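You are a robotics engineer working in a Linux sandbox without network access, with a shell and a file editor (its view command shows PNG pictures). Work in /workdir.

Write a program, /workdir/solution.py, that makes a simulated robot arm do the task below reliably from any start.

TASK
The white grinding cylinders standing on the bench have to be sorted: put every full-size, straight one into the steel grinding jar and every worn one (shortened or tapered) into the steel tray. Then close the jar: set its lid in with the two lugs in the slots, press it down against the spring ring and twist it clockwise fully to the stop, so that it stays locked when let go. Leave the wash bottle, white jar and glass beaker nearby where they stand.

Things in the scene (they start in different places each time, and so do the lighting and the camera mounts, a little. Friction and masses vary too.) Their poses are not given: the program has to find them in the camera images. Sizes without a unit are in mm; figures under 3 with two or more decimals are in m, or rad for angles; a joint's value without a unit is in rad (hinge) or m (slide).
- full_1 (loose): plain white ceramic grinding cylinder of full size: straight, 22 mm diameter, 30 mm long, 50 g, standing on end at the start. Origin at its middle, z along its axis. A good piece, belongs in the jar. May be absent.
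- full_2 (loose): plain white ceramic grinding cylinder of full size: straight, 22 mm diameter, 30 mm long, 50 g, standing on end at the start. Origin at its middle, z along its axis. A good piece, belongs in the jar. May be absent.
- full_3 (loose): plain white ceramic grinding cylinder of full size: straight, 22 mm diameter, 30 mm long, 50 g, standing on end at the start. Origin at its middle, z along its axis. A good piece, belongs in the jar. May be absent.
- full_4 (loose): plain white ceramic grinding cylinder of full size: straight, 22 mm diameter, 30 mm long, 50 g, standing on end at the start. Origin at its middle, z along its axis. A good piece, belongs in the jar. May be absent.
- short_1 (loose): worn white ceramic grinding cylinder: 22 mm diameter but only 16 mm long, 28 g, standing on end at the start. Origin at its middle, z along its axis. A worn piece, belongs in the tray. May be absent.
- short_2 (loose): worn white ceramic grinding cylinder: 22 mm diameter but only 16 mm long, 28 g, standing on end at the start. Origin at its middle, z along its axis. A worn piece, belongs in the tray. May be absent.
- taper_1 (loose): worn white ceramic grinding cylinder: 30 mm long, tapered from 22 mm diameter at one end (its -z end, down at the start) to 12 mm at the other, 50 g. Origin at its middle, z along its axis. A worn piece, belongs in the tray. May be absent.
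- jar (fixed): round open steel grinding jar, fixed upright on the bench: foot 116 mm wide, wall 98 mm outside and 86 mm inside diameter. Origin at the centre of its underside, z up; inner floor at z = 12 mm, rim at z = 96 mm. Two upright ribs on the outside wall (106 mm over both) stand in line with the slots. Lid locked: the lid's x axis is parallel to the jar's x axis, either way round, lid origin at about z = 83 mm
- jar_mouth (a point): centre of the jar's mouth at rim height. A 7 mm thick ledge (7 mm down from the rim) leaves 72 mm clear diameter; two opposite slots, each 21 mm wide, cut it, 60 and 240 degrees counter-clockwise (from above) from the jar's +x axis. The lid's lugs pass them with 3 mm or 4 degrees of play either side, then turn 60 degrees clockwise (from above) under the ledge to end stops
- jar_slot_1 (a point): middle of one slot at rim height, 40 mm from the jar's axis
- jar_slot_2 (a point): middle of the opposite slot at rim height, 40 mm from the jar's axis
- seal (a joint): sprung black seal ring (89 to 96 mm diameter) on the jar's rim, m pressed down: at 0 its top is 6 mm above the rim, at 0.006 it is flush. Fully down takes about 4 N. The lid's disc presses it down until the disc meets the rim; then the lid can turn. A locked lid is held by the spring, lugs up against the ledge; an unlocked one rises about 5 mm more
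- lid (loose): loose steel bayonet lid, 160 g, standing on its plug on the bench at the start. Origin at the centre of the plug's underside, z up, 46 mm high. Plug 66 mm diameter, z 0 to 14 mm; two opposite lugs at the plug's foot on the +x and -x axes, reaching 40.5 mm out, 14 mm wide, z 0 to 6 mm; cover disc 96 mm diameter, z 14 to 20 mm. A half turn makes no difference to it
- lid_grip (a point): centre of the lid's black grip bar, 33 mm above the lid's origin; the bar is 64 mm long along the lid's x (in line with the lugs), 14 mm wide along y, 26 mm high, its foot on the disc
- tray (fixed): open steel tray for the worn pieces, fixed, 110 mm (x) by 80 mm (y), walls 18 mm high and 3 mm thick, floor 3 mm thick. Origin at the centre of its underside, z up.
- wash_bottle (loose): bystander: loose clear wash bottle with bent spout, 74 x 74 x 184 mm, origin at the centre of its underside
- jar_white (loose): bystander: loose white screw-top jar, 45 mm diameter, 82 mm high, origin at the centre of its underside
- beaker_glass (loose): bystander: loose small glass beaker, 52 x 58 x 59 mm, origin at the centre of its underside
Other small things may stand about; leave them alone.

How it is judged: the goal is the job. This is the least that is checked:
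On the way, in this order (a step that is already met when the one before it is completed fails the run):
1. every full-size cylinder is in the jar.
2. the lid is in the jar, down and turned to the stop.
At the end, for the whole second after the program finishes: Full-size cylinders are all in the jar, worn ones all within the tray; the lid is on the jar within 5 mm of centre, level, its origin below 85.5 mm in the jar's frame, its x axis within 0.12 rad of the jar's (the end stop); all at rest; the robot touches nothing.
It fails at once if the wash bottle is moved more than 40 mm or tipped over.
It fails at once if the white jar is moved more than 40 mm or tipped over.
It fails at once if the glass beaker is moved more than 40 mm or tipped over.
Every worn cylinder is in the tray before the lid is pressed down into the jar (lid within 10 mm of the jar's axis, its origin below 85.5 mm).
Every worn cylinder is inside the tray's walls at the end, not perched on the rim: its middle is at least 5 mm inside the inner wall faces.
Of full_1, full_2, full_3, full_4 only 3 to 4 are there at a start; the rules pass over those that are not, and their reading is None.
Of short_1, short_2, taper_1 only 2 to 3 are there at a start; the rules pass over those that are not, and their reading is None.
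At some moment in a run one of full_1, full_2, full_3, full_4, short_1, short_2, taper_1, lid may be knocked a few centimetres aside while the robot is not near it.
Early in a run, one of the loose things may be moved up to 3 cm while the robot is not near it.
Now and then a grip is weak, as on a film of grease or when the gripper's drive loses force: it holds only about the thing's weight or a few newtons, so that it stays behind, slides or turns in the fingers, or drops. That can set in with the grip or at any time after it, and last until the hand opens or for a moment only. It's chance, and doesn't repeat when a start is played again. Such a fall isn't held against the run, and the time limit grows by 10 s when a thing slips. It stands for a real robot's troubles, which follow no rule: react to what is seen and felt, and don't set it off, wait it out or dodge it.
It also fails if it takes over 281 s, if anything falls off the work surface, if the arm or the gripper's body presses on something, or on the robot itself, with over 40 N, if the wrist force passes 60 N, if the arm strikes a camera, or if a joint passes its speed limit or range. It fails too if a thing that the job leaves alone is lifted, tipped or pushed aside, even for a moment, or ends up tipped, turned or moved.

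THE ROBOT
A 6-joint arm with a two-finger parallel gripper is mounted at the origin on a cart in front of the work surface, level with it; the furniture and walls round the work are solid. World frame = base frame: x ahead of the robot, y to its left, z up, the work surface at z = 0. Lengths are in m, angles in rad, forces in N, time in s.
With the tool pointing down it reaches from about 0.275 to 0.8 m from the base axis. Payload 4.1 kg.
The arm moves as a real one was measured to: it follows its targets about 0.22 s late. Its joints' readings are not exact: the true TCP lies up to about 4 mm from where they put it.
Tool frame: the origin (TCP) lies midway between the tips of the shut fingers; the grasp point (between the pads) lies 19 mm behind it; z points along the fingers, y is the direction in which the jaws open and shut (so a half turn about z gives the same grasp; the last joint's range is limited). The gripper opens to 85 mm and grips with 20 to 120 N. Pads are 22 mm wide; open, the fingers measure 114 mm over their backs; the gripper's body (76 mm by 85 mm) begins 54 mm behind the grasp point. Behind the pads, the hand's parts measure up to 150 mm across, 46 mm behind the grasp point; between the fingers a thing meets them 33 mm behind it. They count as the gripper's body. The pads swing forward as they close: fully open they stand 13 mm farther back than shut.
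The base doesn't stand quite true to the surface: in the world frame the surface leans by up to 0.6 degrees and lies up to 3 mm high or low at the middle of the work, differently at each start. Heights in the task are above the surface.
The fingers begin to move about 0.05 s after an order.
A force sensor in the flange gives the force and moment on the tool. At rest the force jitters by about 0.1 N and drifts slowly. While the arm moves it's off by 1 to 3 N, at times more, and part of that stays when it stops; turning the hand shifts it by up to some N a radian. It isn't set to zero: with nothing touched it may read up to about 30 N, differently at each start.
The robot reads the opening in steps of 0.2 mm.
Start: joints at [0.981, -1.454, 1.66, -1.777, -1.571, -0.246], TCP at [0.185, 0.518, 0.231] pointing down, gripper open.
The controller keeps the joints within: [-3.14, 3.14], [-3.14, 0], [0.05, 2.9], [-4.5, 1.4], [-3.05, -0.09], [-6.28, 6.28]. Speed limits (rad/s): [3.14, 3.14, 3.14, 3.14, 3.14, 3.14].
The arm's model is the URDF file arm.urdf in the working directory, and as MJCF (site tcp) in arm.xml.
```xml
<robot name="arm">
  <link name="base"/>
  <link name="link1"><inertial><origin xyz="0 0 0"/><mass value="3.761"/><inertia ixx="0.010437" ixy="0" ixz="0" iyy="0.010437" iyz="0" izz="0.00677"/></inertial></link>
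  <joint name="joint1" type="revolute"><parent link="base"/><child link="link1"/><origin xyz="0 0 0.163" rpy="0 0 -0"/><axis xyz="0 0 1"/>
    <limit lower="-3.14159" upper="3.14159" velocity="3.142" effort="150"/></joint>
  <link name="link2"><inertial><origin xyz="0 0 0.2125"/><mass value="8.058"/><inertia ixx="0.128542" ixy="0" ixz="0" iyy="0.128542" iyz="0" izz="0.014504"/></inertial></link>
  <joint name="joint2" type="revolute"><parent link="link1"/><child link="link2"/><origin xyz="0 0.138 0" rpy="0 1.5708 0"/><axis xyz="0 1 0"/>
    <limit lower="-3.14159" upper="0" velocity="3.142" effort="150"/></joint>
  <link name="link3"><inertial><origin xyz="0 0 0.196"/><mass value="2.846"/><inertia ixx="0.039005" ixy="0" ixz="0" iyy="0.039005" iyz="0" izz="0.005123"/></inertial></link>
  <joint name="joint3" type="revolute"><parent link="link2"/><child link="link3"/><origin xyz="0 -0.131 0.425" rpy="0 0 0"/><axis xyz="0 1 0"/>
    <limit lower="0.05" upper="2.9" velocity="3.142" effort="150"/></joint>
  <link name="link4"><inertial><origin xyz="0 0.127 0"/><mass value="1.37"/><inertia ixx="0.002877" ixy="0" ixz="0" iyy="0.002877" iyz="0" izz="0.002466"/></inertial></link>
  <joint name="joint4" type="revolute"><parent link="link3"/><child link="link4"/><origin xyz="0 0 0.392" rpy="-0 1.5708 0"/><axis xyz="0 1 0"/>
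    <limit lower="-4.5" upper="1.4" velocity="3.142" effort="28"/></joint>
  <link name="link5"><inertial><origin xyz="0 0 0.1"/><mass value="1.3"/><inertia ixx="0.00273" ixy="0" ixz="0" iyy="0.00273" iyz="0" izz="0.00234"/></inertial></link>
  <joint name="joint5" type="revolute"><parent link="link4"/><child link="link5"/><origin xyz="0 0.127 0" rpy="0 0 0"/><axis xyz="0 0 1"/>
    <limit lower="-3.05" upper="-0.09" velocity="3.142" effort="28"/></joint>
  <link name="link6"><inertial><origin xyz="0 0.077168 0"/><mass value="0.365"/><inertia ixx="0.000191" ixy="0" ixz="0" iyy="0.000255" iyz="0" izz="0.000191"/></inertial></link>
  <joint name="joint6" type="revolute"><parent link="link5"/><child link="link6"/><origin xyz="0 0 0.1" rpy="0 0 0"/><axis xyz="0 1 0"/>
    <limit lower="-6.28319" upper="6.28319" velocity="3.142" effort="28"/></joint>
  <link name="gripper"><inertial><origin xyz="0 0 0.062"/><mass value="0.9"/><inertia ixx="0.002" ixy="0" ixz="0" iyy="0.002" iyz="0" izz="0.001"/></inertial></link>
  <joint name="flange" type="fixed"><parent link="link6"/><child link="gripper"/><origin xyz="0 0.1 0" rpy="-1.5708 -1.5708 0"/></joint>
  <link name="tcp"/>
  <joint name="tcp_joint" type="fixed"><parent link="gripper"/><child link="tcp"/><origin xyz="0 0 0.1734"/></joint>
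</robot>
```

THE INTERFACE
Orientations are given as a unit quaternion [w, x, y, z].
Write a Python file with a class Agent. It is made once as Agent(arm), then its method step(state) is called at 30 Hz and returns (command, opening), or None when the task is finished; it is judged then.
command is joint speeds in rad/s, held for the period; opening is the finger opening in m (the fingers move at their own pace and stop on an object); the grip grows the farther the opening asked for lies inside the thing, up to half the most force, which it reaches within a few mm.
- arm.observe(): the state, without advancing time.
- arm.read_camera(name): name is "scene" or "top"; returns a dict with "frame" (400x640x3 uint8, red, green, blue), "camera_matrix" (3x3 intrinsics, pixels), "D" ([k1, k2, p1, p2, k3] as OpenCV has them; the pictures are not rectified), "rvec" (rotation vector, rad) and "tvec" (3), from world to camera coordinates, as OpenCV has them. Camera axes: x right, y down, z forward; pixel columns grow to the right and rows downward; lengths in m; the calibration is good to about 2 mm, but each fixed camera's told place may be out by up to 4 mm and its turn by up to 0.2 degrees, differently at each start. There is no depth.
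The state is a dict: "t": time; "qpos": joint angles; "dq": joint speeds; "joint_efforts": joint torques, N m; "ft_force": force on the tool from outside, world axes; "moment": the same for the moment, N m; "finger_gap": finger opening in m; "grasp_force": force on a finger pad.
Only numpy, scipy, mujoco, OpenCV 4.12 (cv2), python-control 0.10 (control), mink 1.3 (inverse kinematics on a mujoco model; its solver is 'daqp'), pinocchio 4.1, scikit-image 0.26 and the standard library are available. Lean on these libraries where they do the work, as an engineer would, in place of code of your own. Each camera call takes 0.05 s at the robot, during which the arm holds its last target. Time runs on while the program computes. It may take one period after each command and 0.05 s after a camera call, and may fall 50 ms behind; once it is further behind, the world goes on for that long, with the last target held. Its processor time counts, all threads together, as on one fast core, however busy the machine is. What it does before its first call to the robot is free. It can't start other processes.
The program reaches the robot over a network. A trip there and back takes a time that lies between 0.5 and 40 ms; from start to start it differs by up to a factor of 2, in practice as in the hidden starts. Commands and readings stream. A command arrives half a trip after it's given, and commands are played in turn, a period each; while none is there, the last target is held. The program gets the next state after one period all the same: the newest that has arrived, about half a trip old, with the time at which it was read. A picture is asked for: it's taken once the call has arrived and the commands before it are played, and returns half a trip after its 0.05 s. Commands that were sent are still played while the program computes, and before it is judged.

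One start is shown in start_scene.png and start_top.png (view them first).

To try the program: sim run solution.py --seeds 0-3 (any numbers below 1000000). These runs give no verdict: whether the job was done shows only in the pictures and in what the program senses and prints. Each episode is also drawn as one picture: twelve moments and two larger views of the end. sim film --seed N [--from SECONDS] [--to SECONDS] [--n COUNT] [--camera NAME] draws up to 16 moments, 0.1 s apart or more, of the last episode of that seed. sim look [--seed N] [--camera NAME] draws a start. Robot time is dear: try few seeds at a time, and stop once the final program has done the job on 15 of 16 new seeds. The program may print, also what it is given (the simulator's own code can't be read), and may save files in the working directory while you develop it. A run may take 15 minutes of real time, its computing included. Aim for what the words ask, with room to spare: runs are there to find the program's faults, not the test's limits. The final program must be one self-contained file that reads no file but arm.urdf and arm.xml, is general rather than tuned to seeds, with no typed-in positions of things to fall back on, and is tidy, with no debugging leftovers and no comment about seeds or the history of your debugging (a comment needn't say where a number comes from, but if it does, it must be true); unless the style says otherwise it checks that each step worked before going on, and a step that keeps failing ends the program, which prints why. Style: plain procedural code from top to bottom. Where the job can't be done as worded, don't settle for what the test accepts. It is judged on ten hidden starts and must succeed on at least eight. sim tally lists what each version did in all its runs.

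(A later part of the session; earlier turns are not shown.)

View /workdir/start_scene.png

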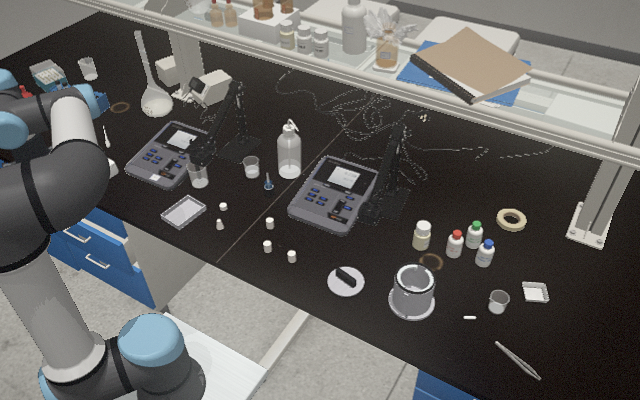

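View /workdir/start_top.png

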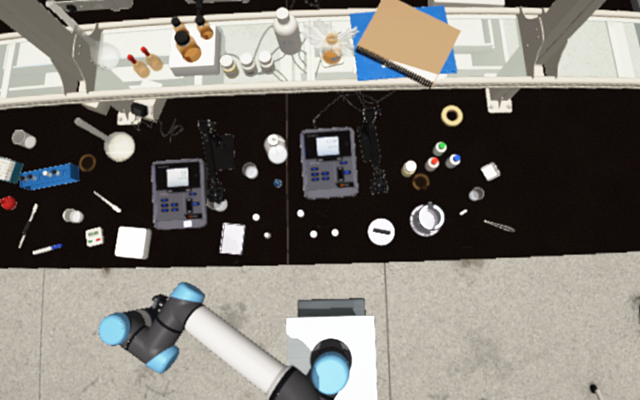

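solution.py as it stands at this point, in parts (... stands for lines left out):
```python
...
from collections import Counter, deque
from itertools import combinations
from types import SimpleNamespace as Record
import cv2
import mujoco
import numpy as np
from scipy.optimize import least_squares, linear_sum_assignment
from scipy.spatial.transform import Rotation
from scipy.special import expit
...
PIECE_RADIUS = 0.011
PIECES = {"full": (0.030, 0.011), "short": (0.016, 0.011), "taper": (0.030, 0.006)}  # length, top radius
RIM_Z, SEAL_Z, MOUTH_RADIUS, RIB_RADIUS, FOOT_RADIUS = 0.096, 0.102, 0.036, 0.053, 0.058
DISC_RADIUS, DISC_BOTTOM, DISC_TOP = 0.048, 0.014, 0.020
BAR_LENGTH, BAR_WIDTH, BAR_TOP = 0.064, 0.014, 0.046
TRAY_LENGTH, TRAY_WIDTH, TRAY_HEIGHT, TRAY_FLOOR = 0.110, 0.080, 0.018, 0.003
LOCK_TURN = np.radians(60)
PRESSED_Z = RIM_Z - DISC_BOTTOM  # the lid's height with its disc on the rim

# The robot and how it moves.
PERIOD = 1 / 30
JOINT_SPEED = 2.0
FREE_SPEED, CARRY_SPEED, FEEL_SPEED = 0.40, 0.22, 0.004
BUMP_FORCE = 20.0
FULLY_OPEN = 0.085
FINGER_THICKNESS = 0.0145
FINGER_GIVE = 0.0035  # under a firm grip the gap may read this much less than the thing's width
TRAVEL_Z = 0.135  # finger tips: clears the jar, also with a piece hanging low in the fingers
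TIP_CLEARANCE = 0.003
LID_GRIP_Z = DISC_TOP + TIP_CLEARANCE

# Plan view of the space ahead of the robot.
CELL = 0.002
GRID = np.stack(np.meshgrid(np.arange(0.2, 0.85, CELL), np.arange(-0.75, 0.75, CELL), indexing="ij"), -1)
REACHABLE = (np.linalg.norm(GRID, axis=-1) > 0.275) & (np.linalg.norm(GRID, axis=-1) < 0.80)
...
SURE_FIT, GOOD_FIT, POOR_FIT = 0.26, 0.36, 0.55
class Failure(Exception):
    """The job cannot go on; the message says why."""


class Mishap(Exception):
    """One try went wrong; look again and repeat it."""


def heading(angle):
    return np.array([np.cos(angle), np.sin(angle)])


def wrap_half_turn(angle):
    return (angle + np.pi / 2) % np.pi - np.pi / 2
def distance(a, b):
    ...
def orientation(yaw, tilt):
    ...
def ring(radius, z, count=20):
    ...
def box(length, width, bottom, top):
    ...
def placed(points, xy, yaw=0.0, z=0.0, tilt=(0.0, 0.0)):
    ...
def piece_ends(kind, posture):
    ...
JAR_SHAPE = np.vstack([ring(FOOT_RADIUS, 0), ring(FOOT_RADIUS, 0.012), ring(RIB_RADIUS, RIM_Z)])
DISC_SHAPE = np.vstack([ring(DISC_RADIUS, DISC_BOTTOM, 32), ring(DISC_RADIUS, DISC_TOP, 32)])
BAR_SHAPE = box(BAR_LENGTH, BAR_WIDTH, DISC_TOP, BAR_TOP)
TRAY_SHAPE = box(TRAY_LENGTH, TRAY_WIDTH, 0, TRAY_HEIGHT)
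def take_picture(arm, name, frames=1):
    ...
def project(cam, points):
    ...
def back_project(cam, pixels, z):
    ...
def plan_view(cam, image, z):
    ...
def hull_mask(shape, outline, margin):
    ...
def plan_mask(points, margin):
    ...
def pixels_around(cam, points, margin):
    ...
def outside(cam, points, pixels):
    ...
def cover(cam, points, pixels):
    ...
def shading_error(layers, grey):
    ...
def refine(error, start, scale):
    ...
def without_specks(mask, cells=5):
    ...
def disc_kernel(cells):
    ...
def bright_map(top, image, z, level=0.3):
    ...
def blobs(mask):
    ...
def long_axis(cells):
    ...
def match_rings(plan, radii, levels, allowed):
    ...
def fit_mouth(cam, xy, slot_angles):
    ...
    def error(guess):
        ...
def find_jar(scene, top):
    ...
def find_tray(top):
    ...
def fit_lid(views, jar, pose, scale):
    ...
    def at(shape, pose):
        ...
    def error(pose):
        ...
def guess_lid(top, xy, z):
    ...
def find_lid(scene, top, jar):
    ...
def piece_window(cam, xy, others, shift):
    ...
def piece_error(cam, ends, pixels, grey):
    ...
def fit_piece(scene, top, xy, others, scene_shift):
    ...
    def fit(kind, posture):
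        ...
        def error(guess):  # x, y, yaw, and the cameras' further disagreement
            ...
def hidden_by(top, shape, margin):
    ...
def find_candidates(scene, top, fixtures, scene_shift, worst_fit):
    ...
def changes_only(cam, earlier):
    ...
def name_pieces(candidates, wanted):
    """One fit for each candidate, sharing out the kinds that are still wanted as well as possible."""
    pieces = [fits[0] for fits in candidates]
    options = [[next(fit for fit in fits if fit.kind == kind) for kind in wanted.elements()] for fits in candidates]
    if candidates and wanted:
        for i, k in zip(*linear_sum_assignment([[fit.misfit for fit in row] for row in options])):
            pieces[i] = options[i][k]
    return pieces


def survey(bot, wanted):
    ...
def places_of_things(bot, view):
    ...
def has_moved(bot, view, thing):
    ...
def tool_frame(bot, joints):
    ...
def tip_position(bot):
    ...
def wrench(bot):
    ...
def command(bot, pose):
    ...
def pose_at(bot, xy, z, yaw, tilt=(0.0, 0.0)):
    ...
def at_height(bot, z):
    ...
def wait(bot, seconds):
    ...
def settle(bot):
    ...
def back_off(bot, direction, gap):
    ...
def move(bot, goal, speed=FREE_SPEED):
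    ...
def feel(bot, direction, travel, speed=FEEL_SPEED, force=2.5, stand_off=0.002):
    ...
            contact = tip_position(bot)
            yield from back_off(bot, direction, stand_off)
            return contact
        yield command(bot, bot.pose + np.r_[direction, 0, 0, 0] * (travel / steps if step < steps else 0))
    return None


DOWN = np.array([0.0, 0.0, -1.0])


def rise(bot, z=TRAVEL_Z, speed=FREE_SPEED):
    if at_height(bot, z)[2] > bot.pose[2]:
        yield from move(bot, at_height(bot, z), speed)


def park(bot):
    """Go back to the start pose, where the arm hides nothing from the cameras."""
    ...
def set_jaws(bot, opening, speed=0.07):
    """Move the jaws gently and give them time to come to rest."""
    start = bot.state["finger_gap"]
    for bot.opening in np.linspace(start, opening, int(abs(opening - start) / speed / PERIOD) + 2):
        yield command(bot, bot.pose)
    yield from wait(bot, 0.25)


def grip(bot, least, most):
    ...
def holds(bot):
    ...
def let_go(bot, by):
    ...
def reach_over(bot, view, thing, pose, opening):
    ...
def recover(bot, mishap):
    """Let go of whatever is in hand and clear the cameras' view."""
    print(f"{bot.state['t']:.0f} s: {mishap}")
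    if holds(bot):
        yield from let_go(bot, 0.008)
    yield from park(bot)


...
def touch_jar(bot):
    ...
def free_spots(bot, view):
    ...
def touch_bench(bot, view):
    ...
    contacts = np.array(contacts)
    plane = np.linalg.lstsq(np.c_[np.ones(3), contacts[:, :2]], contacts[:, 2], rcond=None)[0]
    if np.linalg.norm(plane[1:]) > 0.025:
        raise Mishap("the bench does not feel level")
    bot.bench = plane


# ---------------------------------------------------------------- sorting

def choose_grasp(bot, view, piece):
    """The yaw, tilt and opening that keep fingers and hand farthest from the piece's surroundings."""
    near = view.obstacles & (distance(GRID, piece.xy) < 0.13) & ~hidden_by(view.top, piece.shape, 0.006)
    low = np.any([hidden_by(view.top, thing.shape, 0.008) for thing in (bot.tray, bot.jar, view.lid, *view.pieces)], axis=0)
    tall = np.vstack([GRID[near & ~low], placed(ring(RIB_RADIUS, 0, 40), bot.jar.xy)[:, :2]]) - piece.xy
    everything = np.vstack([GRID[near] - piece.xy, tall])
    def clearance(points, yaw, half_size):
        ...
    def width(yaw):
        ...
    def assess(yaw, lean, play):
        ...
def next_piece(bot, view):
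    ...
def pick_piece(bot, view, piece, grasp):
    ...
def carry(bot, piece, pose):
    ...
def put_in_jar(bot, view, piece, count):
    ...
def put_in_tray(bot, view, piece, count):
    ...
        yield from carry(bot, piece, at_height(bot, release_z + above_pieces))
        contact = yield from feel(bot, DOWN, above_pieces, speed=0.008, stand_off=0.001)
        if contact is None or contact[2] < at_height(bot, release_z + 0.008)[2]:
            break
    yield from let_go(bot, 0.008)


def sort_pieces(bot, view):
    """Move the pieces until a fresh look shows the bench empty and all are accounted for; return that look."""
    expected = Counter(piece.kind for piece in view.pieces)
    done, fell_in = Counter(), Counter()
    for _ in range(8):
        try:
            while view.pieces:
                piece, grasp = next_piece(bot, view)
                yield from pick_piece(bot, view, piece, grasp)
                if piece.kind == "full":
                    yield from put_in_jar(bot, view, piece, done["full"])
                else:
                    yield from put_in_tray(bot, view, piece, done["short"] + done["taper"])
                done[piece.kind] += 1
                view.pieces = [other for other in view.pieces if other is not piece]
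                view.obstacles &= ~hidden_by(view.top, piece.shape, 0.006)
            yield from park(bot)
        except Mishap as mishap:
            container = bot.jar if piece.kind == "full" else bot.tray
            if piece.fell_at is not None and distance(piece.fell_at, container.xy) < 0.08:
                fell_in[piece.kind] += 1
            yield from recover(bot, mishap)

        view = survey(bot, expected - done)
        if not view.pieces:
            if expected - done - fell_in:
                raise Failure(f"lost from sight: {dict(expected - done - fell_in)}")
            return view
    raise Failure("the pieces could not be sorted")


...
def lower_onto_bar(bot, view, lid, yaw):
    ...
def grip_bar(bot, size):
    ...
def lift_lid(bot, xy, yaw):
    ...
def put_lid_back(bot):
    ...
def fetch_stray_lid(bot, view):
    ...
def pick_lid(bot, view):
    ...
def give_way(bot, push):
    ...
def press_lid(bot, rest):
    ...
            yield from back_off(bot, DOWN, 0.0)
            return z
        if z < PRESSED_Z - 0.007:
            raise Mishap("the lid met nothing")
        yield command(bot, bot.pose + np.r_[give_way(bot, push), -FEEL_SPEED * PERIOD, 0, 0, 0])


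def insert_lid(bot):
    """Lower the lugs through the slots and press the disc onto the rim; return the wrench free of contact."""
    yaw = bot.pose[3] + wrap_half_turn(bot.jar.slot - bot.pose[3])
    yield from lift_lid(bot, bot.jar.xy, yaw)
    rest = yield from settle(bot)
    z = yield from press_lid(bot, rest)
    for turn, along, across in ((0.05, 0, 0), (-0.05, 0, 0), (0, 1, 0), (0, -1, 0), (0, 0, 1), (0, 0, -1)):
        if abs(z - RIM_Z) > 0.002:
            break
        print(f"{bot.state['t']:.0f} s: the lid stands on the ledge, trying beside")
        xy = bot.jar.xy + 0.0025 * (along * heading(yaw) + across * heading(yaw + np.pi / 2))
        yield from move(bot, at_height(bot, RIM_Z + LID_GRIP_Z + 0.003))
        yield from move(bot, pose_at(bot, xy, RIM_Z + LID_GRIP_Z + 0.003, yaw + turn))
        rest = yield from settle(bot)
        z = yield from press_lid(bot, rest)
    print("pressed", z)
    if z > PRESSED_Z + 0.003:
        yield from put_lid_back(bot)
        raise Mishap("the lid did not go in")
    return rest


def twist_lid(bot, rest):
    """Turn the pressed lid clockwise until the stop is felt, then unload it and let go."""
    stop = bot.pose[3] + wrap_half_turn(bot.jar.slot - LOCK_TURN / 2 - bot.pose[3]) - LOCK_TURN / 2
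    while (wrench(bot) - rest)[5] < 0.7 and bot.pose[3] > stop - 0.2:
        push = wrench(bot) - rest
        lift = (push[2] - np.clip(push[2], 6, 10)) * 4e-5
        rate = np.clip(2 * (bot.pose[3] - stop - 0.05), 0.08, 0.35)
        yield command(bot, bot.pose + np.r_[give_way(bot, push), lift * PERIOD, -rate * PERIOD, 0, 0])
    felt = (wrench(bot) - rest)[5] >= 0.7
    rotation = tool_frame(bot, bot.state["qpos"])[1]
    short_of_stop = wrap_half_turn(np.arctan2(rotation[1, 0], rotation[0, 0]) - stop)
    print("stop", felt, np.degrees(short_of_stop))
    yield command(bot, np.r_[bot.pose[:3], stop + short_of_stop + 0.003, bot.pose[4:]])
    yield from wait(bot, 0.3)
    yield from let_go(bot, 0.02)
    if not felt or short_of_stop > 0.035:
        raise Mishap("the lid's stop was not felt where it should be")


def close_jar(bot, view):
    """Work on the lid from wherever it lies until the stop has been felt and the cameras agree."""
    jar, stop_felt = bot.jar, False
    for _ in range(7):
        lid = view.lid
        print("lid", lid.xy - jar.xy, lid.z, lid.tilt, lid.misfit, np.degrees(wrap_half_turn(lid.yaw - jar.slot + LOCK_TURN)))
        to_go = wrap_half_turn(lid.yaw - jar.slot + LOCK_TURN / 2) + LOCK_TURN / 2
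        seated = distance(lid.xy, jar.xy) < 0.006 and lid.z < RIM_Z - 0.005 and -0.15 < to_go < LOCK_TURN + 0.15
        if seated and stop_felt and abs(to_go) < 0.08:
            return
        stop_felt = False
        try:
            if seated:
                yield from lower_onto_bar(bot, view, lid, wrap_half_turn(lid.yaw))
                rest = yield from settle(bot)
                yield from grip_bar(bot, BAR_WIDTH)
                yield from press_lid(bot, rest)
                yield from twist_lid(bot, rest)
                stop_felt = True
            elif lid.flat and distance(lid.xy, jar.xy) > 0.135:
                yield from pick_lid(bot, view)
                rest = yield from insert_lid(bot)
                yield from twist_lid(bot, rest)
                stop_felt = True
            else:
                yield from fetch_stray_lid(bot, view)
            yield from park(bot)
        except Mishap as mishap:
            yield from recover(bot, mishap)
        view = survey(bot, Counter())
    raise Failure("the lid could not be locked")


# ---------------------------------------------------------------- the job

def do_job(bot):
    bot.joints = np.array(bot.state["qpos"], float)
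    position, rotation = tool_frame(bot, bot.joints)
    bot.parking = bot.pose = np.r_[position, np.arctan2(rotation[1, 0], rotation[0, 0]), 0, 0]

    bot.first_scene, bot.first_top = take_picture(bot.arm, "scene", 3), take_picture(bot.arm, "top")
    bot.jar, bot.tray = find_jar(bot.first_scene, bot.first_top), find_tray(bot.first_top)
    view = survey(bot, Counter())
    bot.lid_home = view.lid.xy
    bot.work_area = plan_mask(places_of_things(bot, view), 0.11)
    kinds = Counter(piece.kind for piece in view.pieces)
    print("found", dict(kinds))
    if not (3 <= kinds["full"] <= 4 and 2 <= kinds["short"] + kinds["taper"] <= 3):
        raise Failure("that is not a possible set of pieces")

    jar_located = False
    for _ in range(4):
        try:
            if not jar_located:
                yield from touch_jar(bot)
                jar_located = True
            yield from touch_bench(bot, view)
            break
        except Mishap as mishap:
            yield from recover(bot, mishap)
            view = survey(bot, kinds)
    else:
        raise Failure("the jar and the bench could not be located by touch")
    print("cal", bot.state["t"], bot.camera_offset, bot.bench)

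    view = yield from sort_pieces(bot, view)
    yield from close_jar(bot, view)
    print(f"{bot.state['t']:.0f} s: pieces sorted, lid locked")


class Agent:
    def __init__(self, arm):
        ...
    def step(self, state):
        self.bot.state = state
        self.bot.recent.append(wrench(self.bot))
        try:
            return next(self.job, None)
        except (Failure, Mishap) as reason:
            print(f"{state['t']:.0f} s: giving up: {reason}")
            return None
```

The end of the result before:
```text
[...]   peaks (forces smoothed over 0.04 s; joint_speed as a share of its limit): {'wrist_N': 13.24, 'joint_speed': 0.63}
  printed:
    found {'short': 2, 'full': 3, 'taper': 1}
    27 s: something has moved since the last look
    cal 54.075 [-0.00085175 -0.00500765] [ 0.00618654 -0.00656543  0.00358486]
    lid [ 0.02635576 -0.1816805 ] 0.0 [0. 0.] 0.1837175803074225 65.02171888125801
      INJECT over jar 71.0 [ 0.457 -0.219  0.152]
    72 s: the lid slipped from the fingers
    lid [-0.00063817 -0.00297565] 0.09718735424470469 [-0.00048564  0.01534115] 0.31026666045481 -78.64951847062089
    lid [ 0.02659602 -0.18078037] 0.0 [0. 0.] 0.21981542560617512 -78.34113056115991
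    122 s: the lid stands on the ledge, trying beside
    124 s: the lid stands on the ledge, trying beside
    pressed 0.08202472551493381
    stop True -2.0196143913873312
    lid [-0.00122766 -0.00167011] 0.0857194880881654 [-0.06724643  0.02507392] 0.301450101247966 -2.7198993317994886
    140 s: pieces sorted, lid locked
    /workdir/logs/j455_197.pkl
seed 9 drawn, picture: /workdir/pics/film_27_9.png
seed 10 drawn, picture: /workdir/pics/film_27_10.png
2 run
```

```bash
cd /workdir; python3 - <<'E'
import re
s=open('solution.py').read()
def rep(a,b):
    global s
    assert s.count(a)==1,a
    s=s.replace(a,b)
def swap(start,end,new):
    global s
    i=s.index(start); j=s.index(end,i); s=s[:i]+new+s[j:]
s=re.sub(r'\n *print\("(cal|lid|pressed|stop)",.*','',s)
rep('''            pieces[i] = options[i][k]
''','''            if options[i][k].misfit < pieces[i].misfit + 0.12:
                pieces[i] = options[i][k]
''')
swap('def close_jar','# ---------------------------------------------------------------- the job','''def close_jar(bot, view):
    """Work on the lid from wherever it lies until the stop has been felt and the cameras agree."""
    jar, stop_felt = bot.jar, False
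    for _ in range(7):
        lid = view.lid
        to_go = wrap_half_turn(lid.yaw - jar.slot + LOCK_TURN / 2) + LOCK_TURN / 2
        seated = distance(lid.xy, jar.xy) < 0.006 and lid.z < RIM_Z - 0.003 and -0.15 < to_go < LOCK_TURN + 0.15
        if seated and stop_felt and to_go < 0.06:
            report(bot, f"lid locked: stop felt, seen {distance(lid.xy, jar.xy) * 1000:.1f} mm off centre "
                        f"and {abs(to_go):.2f} rad off the jar's x axis")
            return
        stop_felt = False
        try:
            if seated or (lid.flat and distance(lid.xy, jar.xy) > 0.135):
                rest = yield from (regrip_lid if seated else insert_lid)(bot, view)
                yield from twist_lid(bot, rest)
                stop_felt = True
            else:
                yield from fetch_stray_lid(bot, view)
            yield from park(bot)
        except Mishap as mishap:
            yield from recover(bot, mishap)
        view = survey(bot, Counter())
    raise Failure("the lid could not be locked")


''')
rep('''def insert_lid(bot):
    """Lower the lugs through the slots and press the disc onto the rim; return the wrench free of contact."""
''','''def insert_lid(bot, view):
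    """Take the lid from the bench, pass its lugs through the slots and press; return the unloaded wrench."""
    yield from pick_lid(bot, view)
''')
rep('''def twist_lid(''','''def regrip_lid(bot, view):
    """Grip and press a lid that already sits in the jar; return the unloaded wrench."""
    yield from lower_onto_bar(bot, view, view.lid, wrap_half_turn(view.lid.yaw))
    rest = yield from settle(bot)
    yield from grip_bar(bot, BAR_WIDTH)
    yield from press_lid(bot, rest)
    return rest


def twist_lid(''')
rep('''print(f"{bot.state['t']:.0f} s: the lid stands on the ledge, trying beside")''','''report(bot, "the lid stands on the ledge; shifting it a little")''')
rep('''print(f"{bot.state['t']:.0f} s: {mishap}")''','''report(bot, mishap)''')
rep('''    print("found", dict(kinds))''','''    report(bot, f"found {dict(kinds)}")''')
rep('''    print(f"{bot.state['t']:.0f} s: pieces sorted, lid locked")\n''','')
rep('''print(f"{state['t']:.0f} s: giving up: {reason}")''','''report(self.bot, f"giving up: {reason}")''')
rep('''            return view
    raise''','''            report(bot, f"bench clear: placed {dict(done)}, fell into their container {dict(expected - done)}")
            return view
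    raise''')
rep('''def heading(angle):''','''def report(bot, message):
    print(f"{bot.state['t']:.0f} s: {message}")


def heading(angle):''')
rep('''    jar_located = False
    for _ in range(4):
        try:
            if not jar_located:
                yield from touch_jar(bot)
                jar_located = True
            yield from touch_bench(bot, view)
            break
        except Mishap as mishap:
            yield from recover(bot, mishap)
            view = survey(bot, kinds)
    else:
        raise Failure("the jar and the bench could not be located by touch")

    view = yield from sort_pieces(bot, view)
''','''    view = yield from calibrate(bot, view, kinds)
    view = yield from sort_pieces(bot, view, kinds)
''')
rep('''# ---------------------------------------------------------------- sorting
''','''def calibrate(bot, view, kinds):
    """Locate the jar and the bench by touch; return the latest look."""
    jar_located = False
    for _ in range(4):
        try:
            if not jar_located:
                yield from touch_jar(bot)
                jar_located = True
            yield from touch_bench(bot, view)
            return view
        except Mishap as mishap:
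            yield from recover(bot, mishap)
            view = survey(bot, kinds)
    raise Failure("the jar and the bench could not be located by touch")


# ---------------------------------------------------------------- sorting
''')
rep("def sort_pieces(bot, view):","def sort_pieces(bot, view, expected):")
rep("    expected = Counter(piece.kind for piece in view.pieces)\n","")
rep("DOWN = np.array([0.0, 0.0, -1.0])\n\n\n","")
rep("BUMP_FORCE = 20.0\n","BUMP_FORCE = 20.0\nDOWN = np.array([0.0, 0.0, -1.0])\n")
rep('''    for bot.opening in np.linspace(start, opening, int(abs(opening - start) / speed / PERIOD) + 2):
''','''    for gap in np.linspace(start, opening, int(abs(opening - start) / speed / PERIOD) + 2):
        bot.opening = gap
''')
open('solution.py','w').write(s)
E
sed -n '/moving the arm/,$p' solution.py; awk 'length>120' solution.py; wc solution.py
```

```text
# ---------------------------------------------------------------- moving the arm

def tool_frame(bot, joints):
    bot.data.qpos[:] = joints
    mujoco.mj_kinematics(bot.model, bot.data)
    site = bot.data.site("tcp")
    return site.xpos.copy(), site.xmat.reshape(3, 3).copy()


def tip_position(bot):
    return tool_frame(bot, bot.state["qpos"])[0]


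def wrench(bot):
    return np.r_[bot.state["ft_force"], bot.state["moment"]]


def command(bot, pose):
    """The command that takes the joint targets to the pose in one period, speed limit permitting."""
    rotation = orientation(pose[3], pose[4:]) @ np.diag([1, -1, -1])
    joints, jacobian = bot.joints.copy(), np.zeros((6, 6))
    for _ in range(2):
        position, current = tool_frame(bot, joints)
        mujoco.mj_comPos(bot.model, bot.data)
        mujoco.mj_jacSite(bot.model, bot.data, jacobian[:3], jacobian[3:], bot.model.site("tcp").id)
        turn = Rotation.from_matrix(rotation @ current.T).as_rotvec()
        joints += np.linalg.solve(jacobian, np.r_[pose[:3] - position, turn])
    speeds = (joints - bot.joints) / PERIOD
    speeds /= max(1.0, abs(speeds).max() / JOINT_SPEED)
    bot.joints = bot.joints + speeds * PERIOD
    bot.pose = np.array(pose)
    return speeds, bot.opening


def pose_at(bot, xy, z, yaw, tilt=(0.0, 0.0)):
    """The hand's pose for a place as the top camera sees it, with height and tilt taken from the bench."""
    xy = xy + bot.camera_offset
    return np.r_[xy, z + bot.bench @ np.r_[1, xy], yaw, tilt[0] + bot.bench[2], tilt[1] - bot.bench[1]]


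def at_height(bot, z):
    """The present pose with the finger tips at z above the bench."""
    return np.r_[bot.pose[:2], z + bot.bench @ np.r_[1, bot.pose[:2]], bot.pose[3:]]


def wait(bot, seconds):
    for _ in range(round(seconds / PERIOD)):
        yield command(bot, bot.pose)


def settle(bot):
    """Wait for the arm to catch up with its target and return the wrench at rest."""
    yield from wait(bot, 0.3)
    for _ in range(20):
        if distance(tip_position(bot), bot.pose[:3]) < 0.0004:
            break
        yield command(bot, bot.pose)
    return np.mean(bot.recent, axis=0)


def back_off(bot, direction, gap):
    """Cancel the travel still under way and stand off from the contact."""
    yield command(bot, np.r_[tip_position(bot) - direction * gap, bot.pose[3:]])
    yield from wait(bot, 0.3)


def move(bot, goal, speed=FREE_SPEED):
    """A straight, smooth move that is given up if the hand runs into something."""
    start, rest = bot.pose, wrench(bot)
    length, turn = distance(goal[:3], start[:3]), abs(goal[3:] - start[3:]).max()
    direction = (goal[:3] - start[:3]) / max(length, 1e-6)
    steps = int(np.ceil(max(1.875 * length / speed, np.sqrt(1.8 * length / speed), 1.2 * np.sqrt(turn), 0.2) / PERIOD))
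    for s in np.arange(1, steps + 1) / steps:
        push = wrench(bot)[:3] - rest[:3]
        if np.linalg.norm(push) > BUMP_FORCE and push @ direction < 0:
            yield from back_off(bot, direction, 0.01)
            raise Mishap("the hand ran into something")
        yield command(bot, start + (goal - start) * s ** 3 * (10 - 15 * s + 6 * s * s))


def feel(bot, direction, travel, speed=FEEL_SPEED, force=2.5, stand_off=0.002):
    """Creep along a direction; return where the tip met something, or None if it met nothing."""
    rest = yield from settle(bot)
    steps = int(np.ceil(travel / speed / PERIOD))
    for step in range(steps + 9):
        if (rest - wrench(bot))[:3] @ direction > force:
            contact = tip_position(bot)
            yield from back_off(bot, direction, stand_off)
            return contact
        yield command(bot, bot.pose + np.r_[direction, 0, 0, 0] * (travel / steps if step < steps else 0))
    return None


def rise(bot, z=TRAVEL_Z, speed=FREE_SPEED):
    if at_height(bot, z)[2] > bot.pose[2]:
        yield from move(bot, at_height(bot, z), speed)


def park(bot):
    """Go back to the start pose, where the arm hides nothing from the cameras."""
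    yield from rise(bot, SEAL_Z + BAR_TOP + 0.03)
    yield from move(bot, bot.parking)
    yield from wait(bot, 0.2)


def set_jaws(bot, opening, speed=0.07):
    """Move the jaws gently and give them time to come to rest."""
    start = bot.state["finger_gap"]
    for gap in np.linspace(start, opening, int(abs(opening - start) / speed / PERIOD) + 2):
        bot.opening = gap
        yield command(bot, bot.pose)
    yield from wait(bot, 0.25)


def grip(bot, least, most):
    """Shut the jaws and check that they firmly hold something of a width between least and most."""
    yield from set_jaws(bot, max(least - 0.010, 0.0))
    gap, force = bot.state["finger_gap"], bot.state["grasp_force"]
    if not least - FINGER_GIVE < gap < most or force < 15:
        raise Mishap(f"bad grip ({gap * 1000:.1f} mm, {force:.0f} N)")


def holds(bot):
    return bot.state["finger_gap"] > bot.opening + 0.003


def let_go(bot, by):
    yield from set_jaws(bot, min(bot.state["finger_gap"] + by, FULLY_OPEN), speed=0.04)


def reach_over(bot, view, thing, pose, opening):
    """Hover over a thing and make sure that it still lies as it was seen."""
    yield from rise(bot)
    bot.opening = opening  # not before the fingers are out of jar or tray
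    yield from move(bot, pose)
    yield from settle(bot)
    if not has_moved(bot, view, thing):
        bot.suspect = None
    elif bot.suspect is None or distance(bot.suspect, thing.xy) > 0.003:
        bot.suspect = thing.xy  # if the next survey shows it here again, the change was shadow or arm
        raise Mishap("something has moved since the last look")


def recover(bot, mishap):
    """Let go of whatever is in hand and clear the cameras' view."""
    report(bot, mishap)
    if holds(bot):
        yield from let_go(bot, 0.008)
    yield from park(bot)


# ---------------------------------------------------------------- calibration by touch

def touch_jar(bot):
    """Touch the ledge from inside, between the slots, and tie the camera's frame to the arm's."""
    yaw = wrap_half_turn(bot.jar.slot + np.pi / 4)
    bot.opening = 0.0
    yield from move(bot, pose_at(bot, bot.jar.xy, TRAVEL_Z, yaw))
    yield from move(bot, at_height(bot, RIM_Z - 0.012))
    centre = bot.pose.copy()
    for angle in (yaw, yaw + np.pi / 2):
        axis = np.r_[heading(angle), 0]
        contacts = []
        for direction in (axis, -axis):
            yield from move(bot, centre + np.r_[direction * 0.009, 0, 0, 0])
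            contacts.append((yield from feel(bot, direction, 0.030, speed=0.009)))
        if any(contact is None for contact in contacts) or not 0.030 < distance(*contacts) < 0.060:
            raise Mishap("the jar's mouth was not felt where it was seen")
        centre[:3] += axis * (axis @ (np.mean(contacts, axis=0) - centre[:3]))
    bot.camera_offset = centre[:2] - bot.jar.xy
    yield from move(bot, centre)


def free_spots(bot, view):
    """Three places far apart on the bare bench, among the job's things."""
    things = places_of_things(bot, view)
    room = cv2.distanceTransform((~view.obstacles).astype(np.uint8), cv2.DIST_L2, 5) * CELL
    among = plan_mask(np.vstack([things, things - [0.07, 0]]), 0.0)
    cells = GRID[among & REACHABLE & (room > 0.042) & (distance(GRID, bot.jar.xy) > 0.11)]
    if len(cells) < 3:
        raise Failure("there is no bare bench to touch")
    corners = cv2.convexHull(cells.astype(np.float32))[:, 0].astype(float)
    spots = max(combinations(corners, 3), key=lambda three: abs(np.linalg.det(np.c_[three, np.ones(3)])))
    return sorted(spots, key=lambda xy: distance(xy, bot.jar.xy))


def touch_bench(bot, view):
    """Touch the bench in three places and fit its plane."""
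    contacts = []
    for xy in free_spots(bot, view):
        away = xy - bot.jar.xy  # the hand's narrow side faces the jar
        yaw = wrap_half_turn(np.arctan2(away[1], away[0])) if np.linalg.norm(away) < 0.16 else 0.0
        spot = Record(xy=xy, shape=placed(ring(PIECE_RADIUS, 0), xy))
        yield from reach_over(bot, view, spot, pose_at(bot, xy, TRAVEL_Z, yaw), 0.0)
        yield from move(bot, at_height(bot, 0.012))
        contacts.append((yield from feel(bot, DOWN, 0.024)))
        if contacts[-1] is None:
            raise Mishap("the bench was not felt")
    contacts = np.array(contacts)
    plane = np.linalg.lstsq(np.c_[np.ones(3), contacts[:, :2]], contacts[:, 2], rcond=None)[0]
    if np.linalg.norm(plane[1:]) > 0.025:
        raise Mishap("the bench does not feel level")
    bot.bench = plane


def calibrate(bot, view, kinds):
    """Locate the jar and the bench by touch; return the latest look."""
    jar_located = False
    for _ in range(4):
        try:
            if not jar_located:
                yield from touch_jar(bot)
                jar_located = True
            yield from touch_bench(bot, view)
            return view
        except Mishap as mishap:
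            yield from recover(bot, mishap)
            view = survey(bot, kinds)
    raise Failure("the jar and the bench could not be located by touch")


# ---------------------------------------------------------------- sorting

def choose_grasp(bot, view, piece):
    """The yaw, tilt and opening that keep fingers and hand farthest from the piece's surroundings."""
    near = view.obstacles & (distance(GRID, piece.xy) < 0.13) & ~hidden_by(view.top, piece.shape, 0.006)
    low = np.any([hidden_by(view.top, thing.shape, 0.008) for thing in (bot.tray, bot.jar, view.lid, *view.pieces)], axis=0)
    tall = np.vstack([GRID[near & ~low], placed(ring(RIB_RADIUS, 0, 40), bot.jar.xy)[:, :2]]) - piece.xy
    everything = np.vstack([GRID[near] - piece.xy, tall])

    def clearance(points, yaw, half_size):
        """Distance from a rectangle to the nearest point, or minus the size of the overlap."""
        local = abs(points @ np.c_[heading(yaw), heading(yaw + np.pi / 2)]) - half_size
        gaps = np.linalg.norm(np.maximum(local, 0), axis=1)
        return gaps.min() - CELL * np.sqrt(np.count_nonzero(gaps == 0))

    def width(yaw):
        return np.ptp(piece.shape[..., :2] @ heading(yaw + np.pi / 2))

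    def assess(yaw, lean, play):
        opening = width(yaw) + 2 * play
        fingers = clearance(everything, yaw, [0.011 + 0.03 * abs(lean), opening / 2 + FINGER_THICKNESS])
        hand = clearance(tall - heading(yaw) * 0.08 * lean, yaw, [0.038, 0.075])
        room = min(fingers, 0.012) + min(hand, 0.012) + 3 * min(fingers, hand, 0.002)
        merit = room + 0.5 * play - 0.3 * width(yaw) - 0.03 * abs(lean) - 0.001 * abs(yaw)
        return Record(yaw=yaw, tilt=lean * heading(yaw + np.pi / 2), opening=opening, merit=merit,
                      cramped=min(fingers, hand) < 0.003)

    if piece.lying:
        yaws = wrap_half_turn(piece.yaw + np.array([0] if piece.kind == "taper" else [0, np.pi / 2]))
    else:
        yaws = np.radians(np.arange(-90, 90, 18))
    grasps = [assess(yaw, lean, play) for yaw in yaws for lean in (0, -0.35, 0.35) for play in (0.012, 0.006)]
    return max(grasps, key=lambda grasp: grasp.merit)


def next_piece(bot, view):
    """The piece to take next and its grasp: worn ones first, but those with room before cramped ones."""
    options = []
    for piece in sorted(view.pieces, key=lambda piece: (piece.kind == "full", distance(piece.xy, bot.jar.xy))):
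        grasp = choose_grasp(bot, view, piece)
        if not grasp.cramped:
            return piece, grasp
        options.append((piece, grasp))
    return max(options, key=lambda option: option[1].merit)


def pick_piece(bot, view, piece, grasp):
    z = TIP_CLEARANCE + 0.011 * np.linalg.norm(grasp.tilt)
    yield from reach_over(bot, view, piece, pose_at(bot, piece.xy, TRAVEL_Z, grasp.yaw, grasp.tilt), grasp.opening)
    if grasp.cramped:
        yield from move(bot, at_height(bot, z + 0.045), CARRY_SPEED)
        yield from feel(bot, DOWN, 0.045, speed=0.008)
    else:
        yield from move(bot, at_height(bot, z), CARRY_SPEED)
        yield from settle(bot)
    yield from grip(bot, 2 * PIECE_RADIUS if piece.kind == "full" else 0.012, 0.033)


def carry(bot, piece, pose):
    """Move with a piece in hand; if it falls, note where."""
    for step in move(bot, pose, CARRY_SPEED):
        if piece.fell_at is None and not holds(bot):
            piece.fell_at = tip_position(bot)[:2] - bot.camera_offset
        yield step
    if piece.fell_at is not None:
        raise Mishap(f"the {piece.kind} piece slipped from the fingers")


def put_in_jar(bot, view, piece, count):
    """Carry low, so that a fall is short, climb beside the jar and let go inside the mouth."""
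    jar = bot.jar
    away = (piece.xy - jar.xy) / distance(piece.xy, jar.xy)
    beside = jar.xy + away * 0.12
    over_lid = distance(np.linspace(piece.xy, beside, 30), view.lid.xy).min() < 0.09
    low = 0.075 if over_lid else 0.05
    yaw = bot.pose[3]
    if distance(piece.xy, jar.xy) > 0.15:
        yield from carry(bot, piece, at_height(bot, low))
        yield from carry(bot, piece, pose_at(bot, beside, low, yaw))
    yield from carry(bot, piece, at_height(bot, TRAVEL_Z))
    aside = 0.007 if bot.state["finger_gap"] < 0.025 else 0.0
    spot = jar.xy + heading(yaw) * aside * (-1) ** count  # alternate sides, so that no tower grows
    yield from carry(bot, piece, pose_at(bot, spot, TRAVEL_Z, yaw))
    yield from carry(bot, piece, at_height(bot, RIM_Z - 0.012))
    yield from settle(bot)
    yield from let_go(bot, 0.007)


def put_in_tray(bot, view, piece, count):
    """Carry low to the tray and feel the piece down onto a free place."""
    tray = bot.tray
    path = np.linspace(piece.xy, tray.xy, 30)
    z = TRAVEL_Z if min(distance(path, thing.xy).min() for thing in (bot.jar, view.lid)) < 0.11 else 0.05
    release_z, above_pieces = TRAY_FLOOR + TIP_CLEARANCE + 0.001, 0.031
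    for place in range(count, count + 4):  # the place in turn, the two others, and then the first after all
        spot = tray.xy + heading(tray.yaw) * 0.030 * (place % 3 - 1)
        yield from carry(bot, piece, at_height(bot, z))
        yield from carry(bot, piece, pose_at(bot, spot, z, tray.yaw))
        yield from carry(bot, piece, at_height(bot, release_z + above_pieces))
        contact = yield from feel(bot, DOWN, above_pieces, speed=0.008, stand_off=0.001)
        if contact is None or contact[2] < at_height(bot, release_z + 0.008)[2]:
            break
    yield from let_go(bot, 0.008)


def sort_pieces(bot, view, expected):
    """Move the pieces until a fresh look shows the bench empty and all are accounted for; return that look."""
    done, fell_in = Counter(), Counter()
    for _ in range(8):
        try:
            while view.pieces:
                piece, grasp = next_piece(bot, view)
                yield from pick_piece(bot, view, piece, grasp)
                if piece.kind == "full":
                    yield from put_in_jar(bot, view, piece, done["full"])
                else:
                    yield from put_in_tray(bot, view, piece, done["short"] + done["taper"])
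                done[piece.kind] += 1
                view.pieces = [other for other in view.pieces if other is not piece]
                view.obstacles &= ~hidden_by(view.top, piece.shape, 0.006)
            yield from park(bot)
        except Mishap as mishap:
            container = bot.jar if piece.kind == "full" else bot.tray
            if piece.fell_at is not None and distance(piece.fell_at, container.xy) < 0.08:
                fell_in[piece.kind] += 1
            yield from recover(bot, mishap)

        view = survey(bot, expected - done)
        if not view.pieces:
            if expected - done - fell_in:
                raise Failure(f"lost from sight: {dict(expected - done - fell_in)}")
            report(bot, f"bench clear: placed {dict(done)}, fell into their container {dict(expected - done)}")
            return view
    raise Failure("the pieces could not be sorted")


# ---------------------------------------------------------------- closing the jar

def lower_onto_bar(bot, view, lid, yaw):
    """Bring the open jaws down around the lid's bar."""
    tips = placed(np.array([0, 0, LID_GRIP_Z + (0 if lid.flat else 0.004)]), lid.xy, 0, lid.z, lid.tilt)
    yield from reach_over(bot, view, lid, pose_at(bot, tips[:2], tips[2] + 0.11, yaw, lid.tilt), FULLY_OPEN)
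    yield from move(bot, at_height(bot, tips[2]), CARRY_SPEED)
    yield from settle(bot)


def grip_bar(bot, size):
    yield from grip(bot, size, size + 0.001)


def lift_lid(bot, xy, yaw):
    """Carry the lid to a place, high enough to clear the jar even if it has slid to the finger tips."""
    z = SEAL_Z + BAR_TOP + 0.002
    yield from rise(bot, z, CARRY_SPEED)
    if holds(bot):
        yield from move(bot, pose_at(bot, xy, z, yaw), CARRY_SPEED)
    if not holds(bot):
        raise Mishap("the lid slipped from the fingers")


def put_lid_back(bot):
    """Set the lid in hand down where it stood at first."""
    yield from lift_lid(bot, bot.lid_home, bot.pose[3])
    yield from move(bot, at_height(bot, BAR_TOP + 0.004), CARRY_SPEED)
    yield from feel(bot, DOWN, BAR_TOP - DISC_TOP + 0.004, speed=0.005, stand_off=0.0005)
    yield from let_go(bot, 0.02)


def fetch_stray_lid(bot, view):
    """Move a lid that lies askew on the jar, or too close to it, back to the open bench."""
    lid = view.lid
    away = lid.xy - bot.jar.xy
    by_ends = lid.z < RIM_Z / 2 and abs(away @ heading(lid.yaw)) < abs(away @ heading(lid.yaw + np.pi / 2))
    yield from lower_onto_bar(bot, view, lid, wrap_half_turn(lid.yaw + by_ends * np.pi / 2))
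    yield from grip_bar(bot, BAR_LENGTH if by_ends else BAR_WIDTH)
    yield from put_lid_back(bot)


def pick_lid(bot, view):
    """Squeeze the bar end to end and then grip it across, which centres the lid on the hand's axis."""
    yaw = wrap_half_turn(view.lid.yaw)
    yield from lower_onto_bar(bot, view, view.lid, yaw - np.copysign(np.pi / 2, yaw))
    yield from grip_bar(bot, BAR_LENGTH)
    yield from let_go(bot, 0.021)
    yield from move(bot, np.r_[bot.pose[:3], yaw, bot.pose[4:]])
    yield from settle(bot)
    yield from grip_bar(bot, BAR_WIDTH)


def give_way(bot, push):
    """One period's sideways travel that eases a side load."""
    return (push[:2] - np.clip(push[:2], -4, 4)) * 1.2e-4 * PERIOD


def press_lid(bot, rest):
    """Push the lid down until it stands firm, and return its height there if it sits in the hand as gripped."""
    while True:
        push = wrench(bot) - rest
        z = tip_position(bot)[2] - at_height(bot, LID_GRIP_Z)[2]
        if not holds(bot):
            raise Mishap("the lid slipped from the fingers")
        if push[2] > (9.0 if z < PRESSED_Z + 0.011 else 4.0):
            yield from back_off(bot, DOWN, 0.0)
            return z
        if z < PRESSED_Z - 0.007:
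            raise Mishap("the lid met nothing")
        yield command(bot, bot.pose + np.r_[give_way(bot, push), -FEEL_SPEED * PERIOD, 0, 0, 0])


def insert_lid(bot, view):
    """Take the lid from the bench, pass its lugs through the slots and press; return the unloaded wrench."""
    yield from pick_lid(bot, view)
    yaw = bot.pose[3] + wrap_half_turn(bot.jar.slot - bot.pose[3])
    yield from lift_lid(bot, bot.jar.xy, yaw)
    rest = yield from settle(bot)
    z = yield from press_lid(bot, rest)
    for turn, along, across in ((0.05, 0, 0), (-0.05, 0, 0), (0, 1, 0), (0, -1, 0), (0, 0, 1), (0, 0, -1)):
        if abs(z - RIM_Z) > 0.002:
            break
        report(bot, "the lid stands on the ledge; shifting it a little")
        xy = bot.jar.xy + 0.0025 * (along * heading(yaw) + across * heading(yaw + np.pi / 2))
        yield from move(bot, at_height(bot, RIM_Z + LID_GRIP_Z + 0.003))
        yield from move(bot, pose_at(bot, xy, RIM_Z + LID_GRIP_Z + 0.003, yaw + turn))
        rest = yield from settle(bot)
        z = yield from press_lid(bot, rest)
    if z > PRESSED_Z + 0.003:
        yield from put_lid_back(bot)
        raise Mishap("the lid did not go in")
    return rest


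def regrip_lid(bot, view):
    """Grip and press a lid that already sits in the jar; return the unloaded wrench."""
    yield from lower_onto_bar(bot, view, view.lid, wrap_half_turn(view.lid.yaw))
    rest = yield from settle(bot)
    yield from grip_bar(bot, BAR_WIDTH)
    yield from press_lid(bot, rest)
    return rest


def twist_lid(bot, rest):
    """Turn the pressed lid clockwise until the stop is felt, then unload it and let go."""
    stop = bot.pose[3] + wrap_half_turn(bot.jar.slot - LOCK_TURN / 2 - bot.pose[3]) - LOCK_TURN / 2
    while (wrench(bot) - rest)[5] < 0.7 and bot.pose[3] > stop - 0.2:
        push = wrench(bot) - rest
        lift = (push[2] - np.clip(push[2], 6, 10)) * 4e-5
        rate = np.clip(2 * (bot.pose[3] - stop - 0.05), 0.08, 0.35)
        yield command(bot, bot.pose + np.r_[give_way(bot, push), lift * PERIOD, -rate * PERIOD, 0, 0])
    felt = (wrench(bot) - rest)[5] >= 0.7
    rotation = tool_frame(bot, bot.state["qpos"])[1]
    short_of_stop = wrap_half_turn(np.arctan2(rotation[1, 0], rotation[0, 0]) - stop)
    yield command(bot, np.r_[bot.pose[:3], stop + short_of_stop + 0.003, bot.pose[4:]])
    yield from wait(bot, 0.3)
    yield from let_go(bot, 0.02)
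    if not felt or short_of_stop > 0.035:
        raise Mishap("the lid's stop was not felt where it should be")


def close_jar(bot, view):
    """Work on the lid from wherever it lies until the stop has been felt and the cameras agree."""
    jar, stop_felt = bot.jar, False
    for _ in range(7):
        lid = view.lid
        to_go = wrap_half_turn(lid.yaw - jar.slot + LOCK_TURN / 2) + LOCK_TURN / 2
        seated = distance(lid.xy, jar.xy) < 0.006 and lid.z < RIM_Z - 0.003 and -0.15 < to_go < LOCK_TURN + 0.15
        if seated and stop_felt and to_go < 0.06:
            report(bot, f"lid locked: stop felt, seen {distance(lid.xy, jar.xy) * 1000:.1f} mm off centre "
                        f"and {abs(to_go):.2f} rad off the jar's x axis")
            return
        stop_felt = False
        try:
            if seated or (lid.flat and distance(lid.xy, jar.xy) > 0.135):
                rest = yield from (regrip_lid if seated else insert_lid)(bot, view)
                yield from twist_lid(bot, rest)
                stop_felt = True
            else:
                yield from fetch_stray_lid(bot, view)
            yield from park(bot)
        except Mishap as mishap:
            yield from recover(bot, mishap)
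        view = survey(bot, Counter())
    raise Failure("the lid could not be locked")


# ---------------------------------------------------------------- the job

def do_job(bot):
    bot.joints = np.array(bot.state["qpos"], float)
    position, rotation = tool_frame(bot, bot.joints)
    bot.parking = bot.pose = np.r_[position, np.arctan2(rotation[1, 0], rotation[0, 0]), 0, 0]

    bot.first_scene, bot.first_top = take_picture(bot.arm, "scene", 3), take_picture(bot.arm, "top")
    bot.jar, bot.tray = find_jar(bot.first_scene, bot.first_top), find_tray(bot.first_top)
    view = survey(bot, Counter())
    bot.lid_home = view.lid.xy
    bot.work_area = plan_mask(places_of_things(bot, view), 0.11)
    kinds = Counter(piece.kind for piece in view.pieces)
    report(bot, f"found {dict(kinds)}")
    if not (3 <= kinds["full"] <= 4 and 2 <= kinds["short"] + kinds["taper"] <= 3):
        raise Failure("that is not a possible set of pieces")

    view = yield from calibrate(bot, view, kinds)
    view = yield from sort_pieces(bot, view, kinds)
    yield from close_jar(bot, view)


class Agent:
    def __init__(self, arm):
        model = mujoco.MjModel.from_xml_path("arm.xml")
        self.bot = Record(arm=arm, model=model, data=mujoco.MjData(model), opening=FULLY_OPEN, suspect=None,
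                          camera_offset=np.zeros(2), bench=np.zeros(3), recent=deque(maxlen=3))
        self.job = do_job(self.bot)

    def step(self, state):
        self.bot.state = state
        self.bot.recent.append(wrench(self.bot))
        try:
            return next(self.job, None)
        except (Failure, Mishap) as reason:
            report(self.bot, f"giving up: {reason}")
            return None
    xy, score = match_rings(plan_view(scene, scene.grey, RIM_Z), [0, MOUTH_RADIUS, 0.044, 0.049], [0.5, 1, 0], REACHABLE)
    fits = [fit_lid(views, jar, guess, [0.003, 0.003, 0.003, 0.1, 0.05, 0.05]) for guess in guesses if guess is not None]
    return Record(**{**vars(cam), "grey": np.where(abs(cam.grey - earlier.grey) < 30, bench, cam.grey).astype(np.float32)})
    low = np.any([hidden_by(view.top, thing.shape, 0.008) for thing in (bot.tray, bot.jar, view.lid, *view.pieces)], axis=0)
  994  5677 45664 solution.py
```

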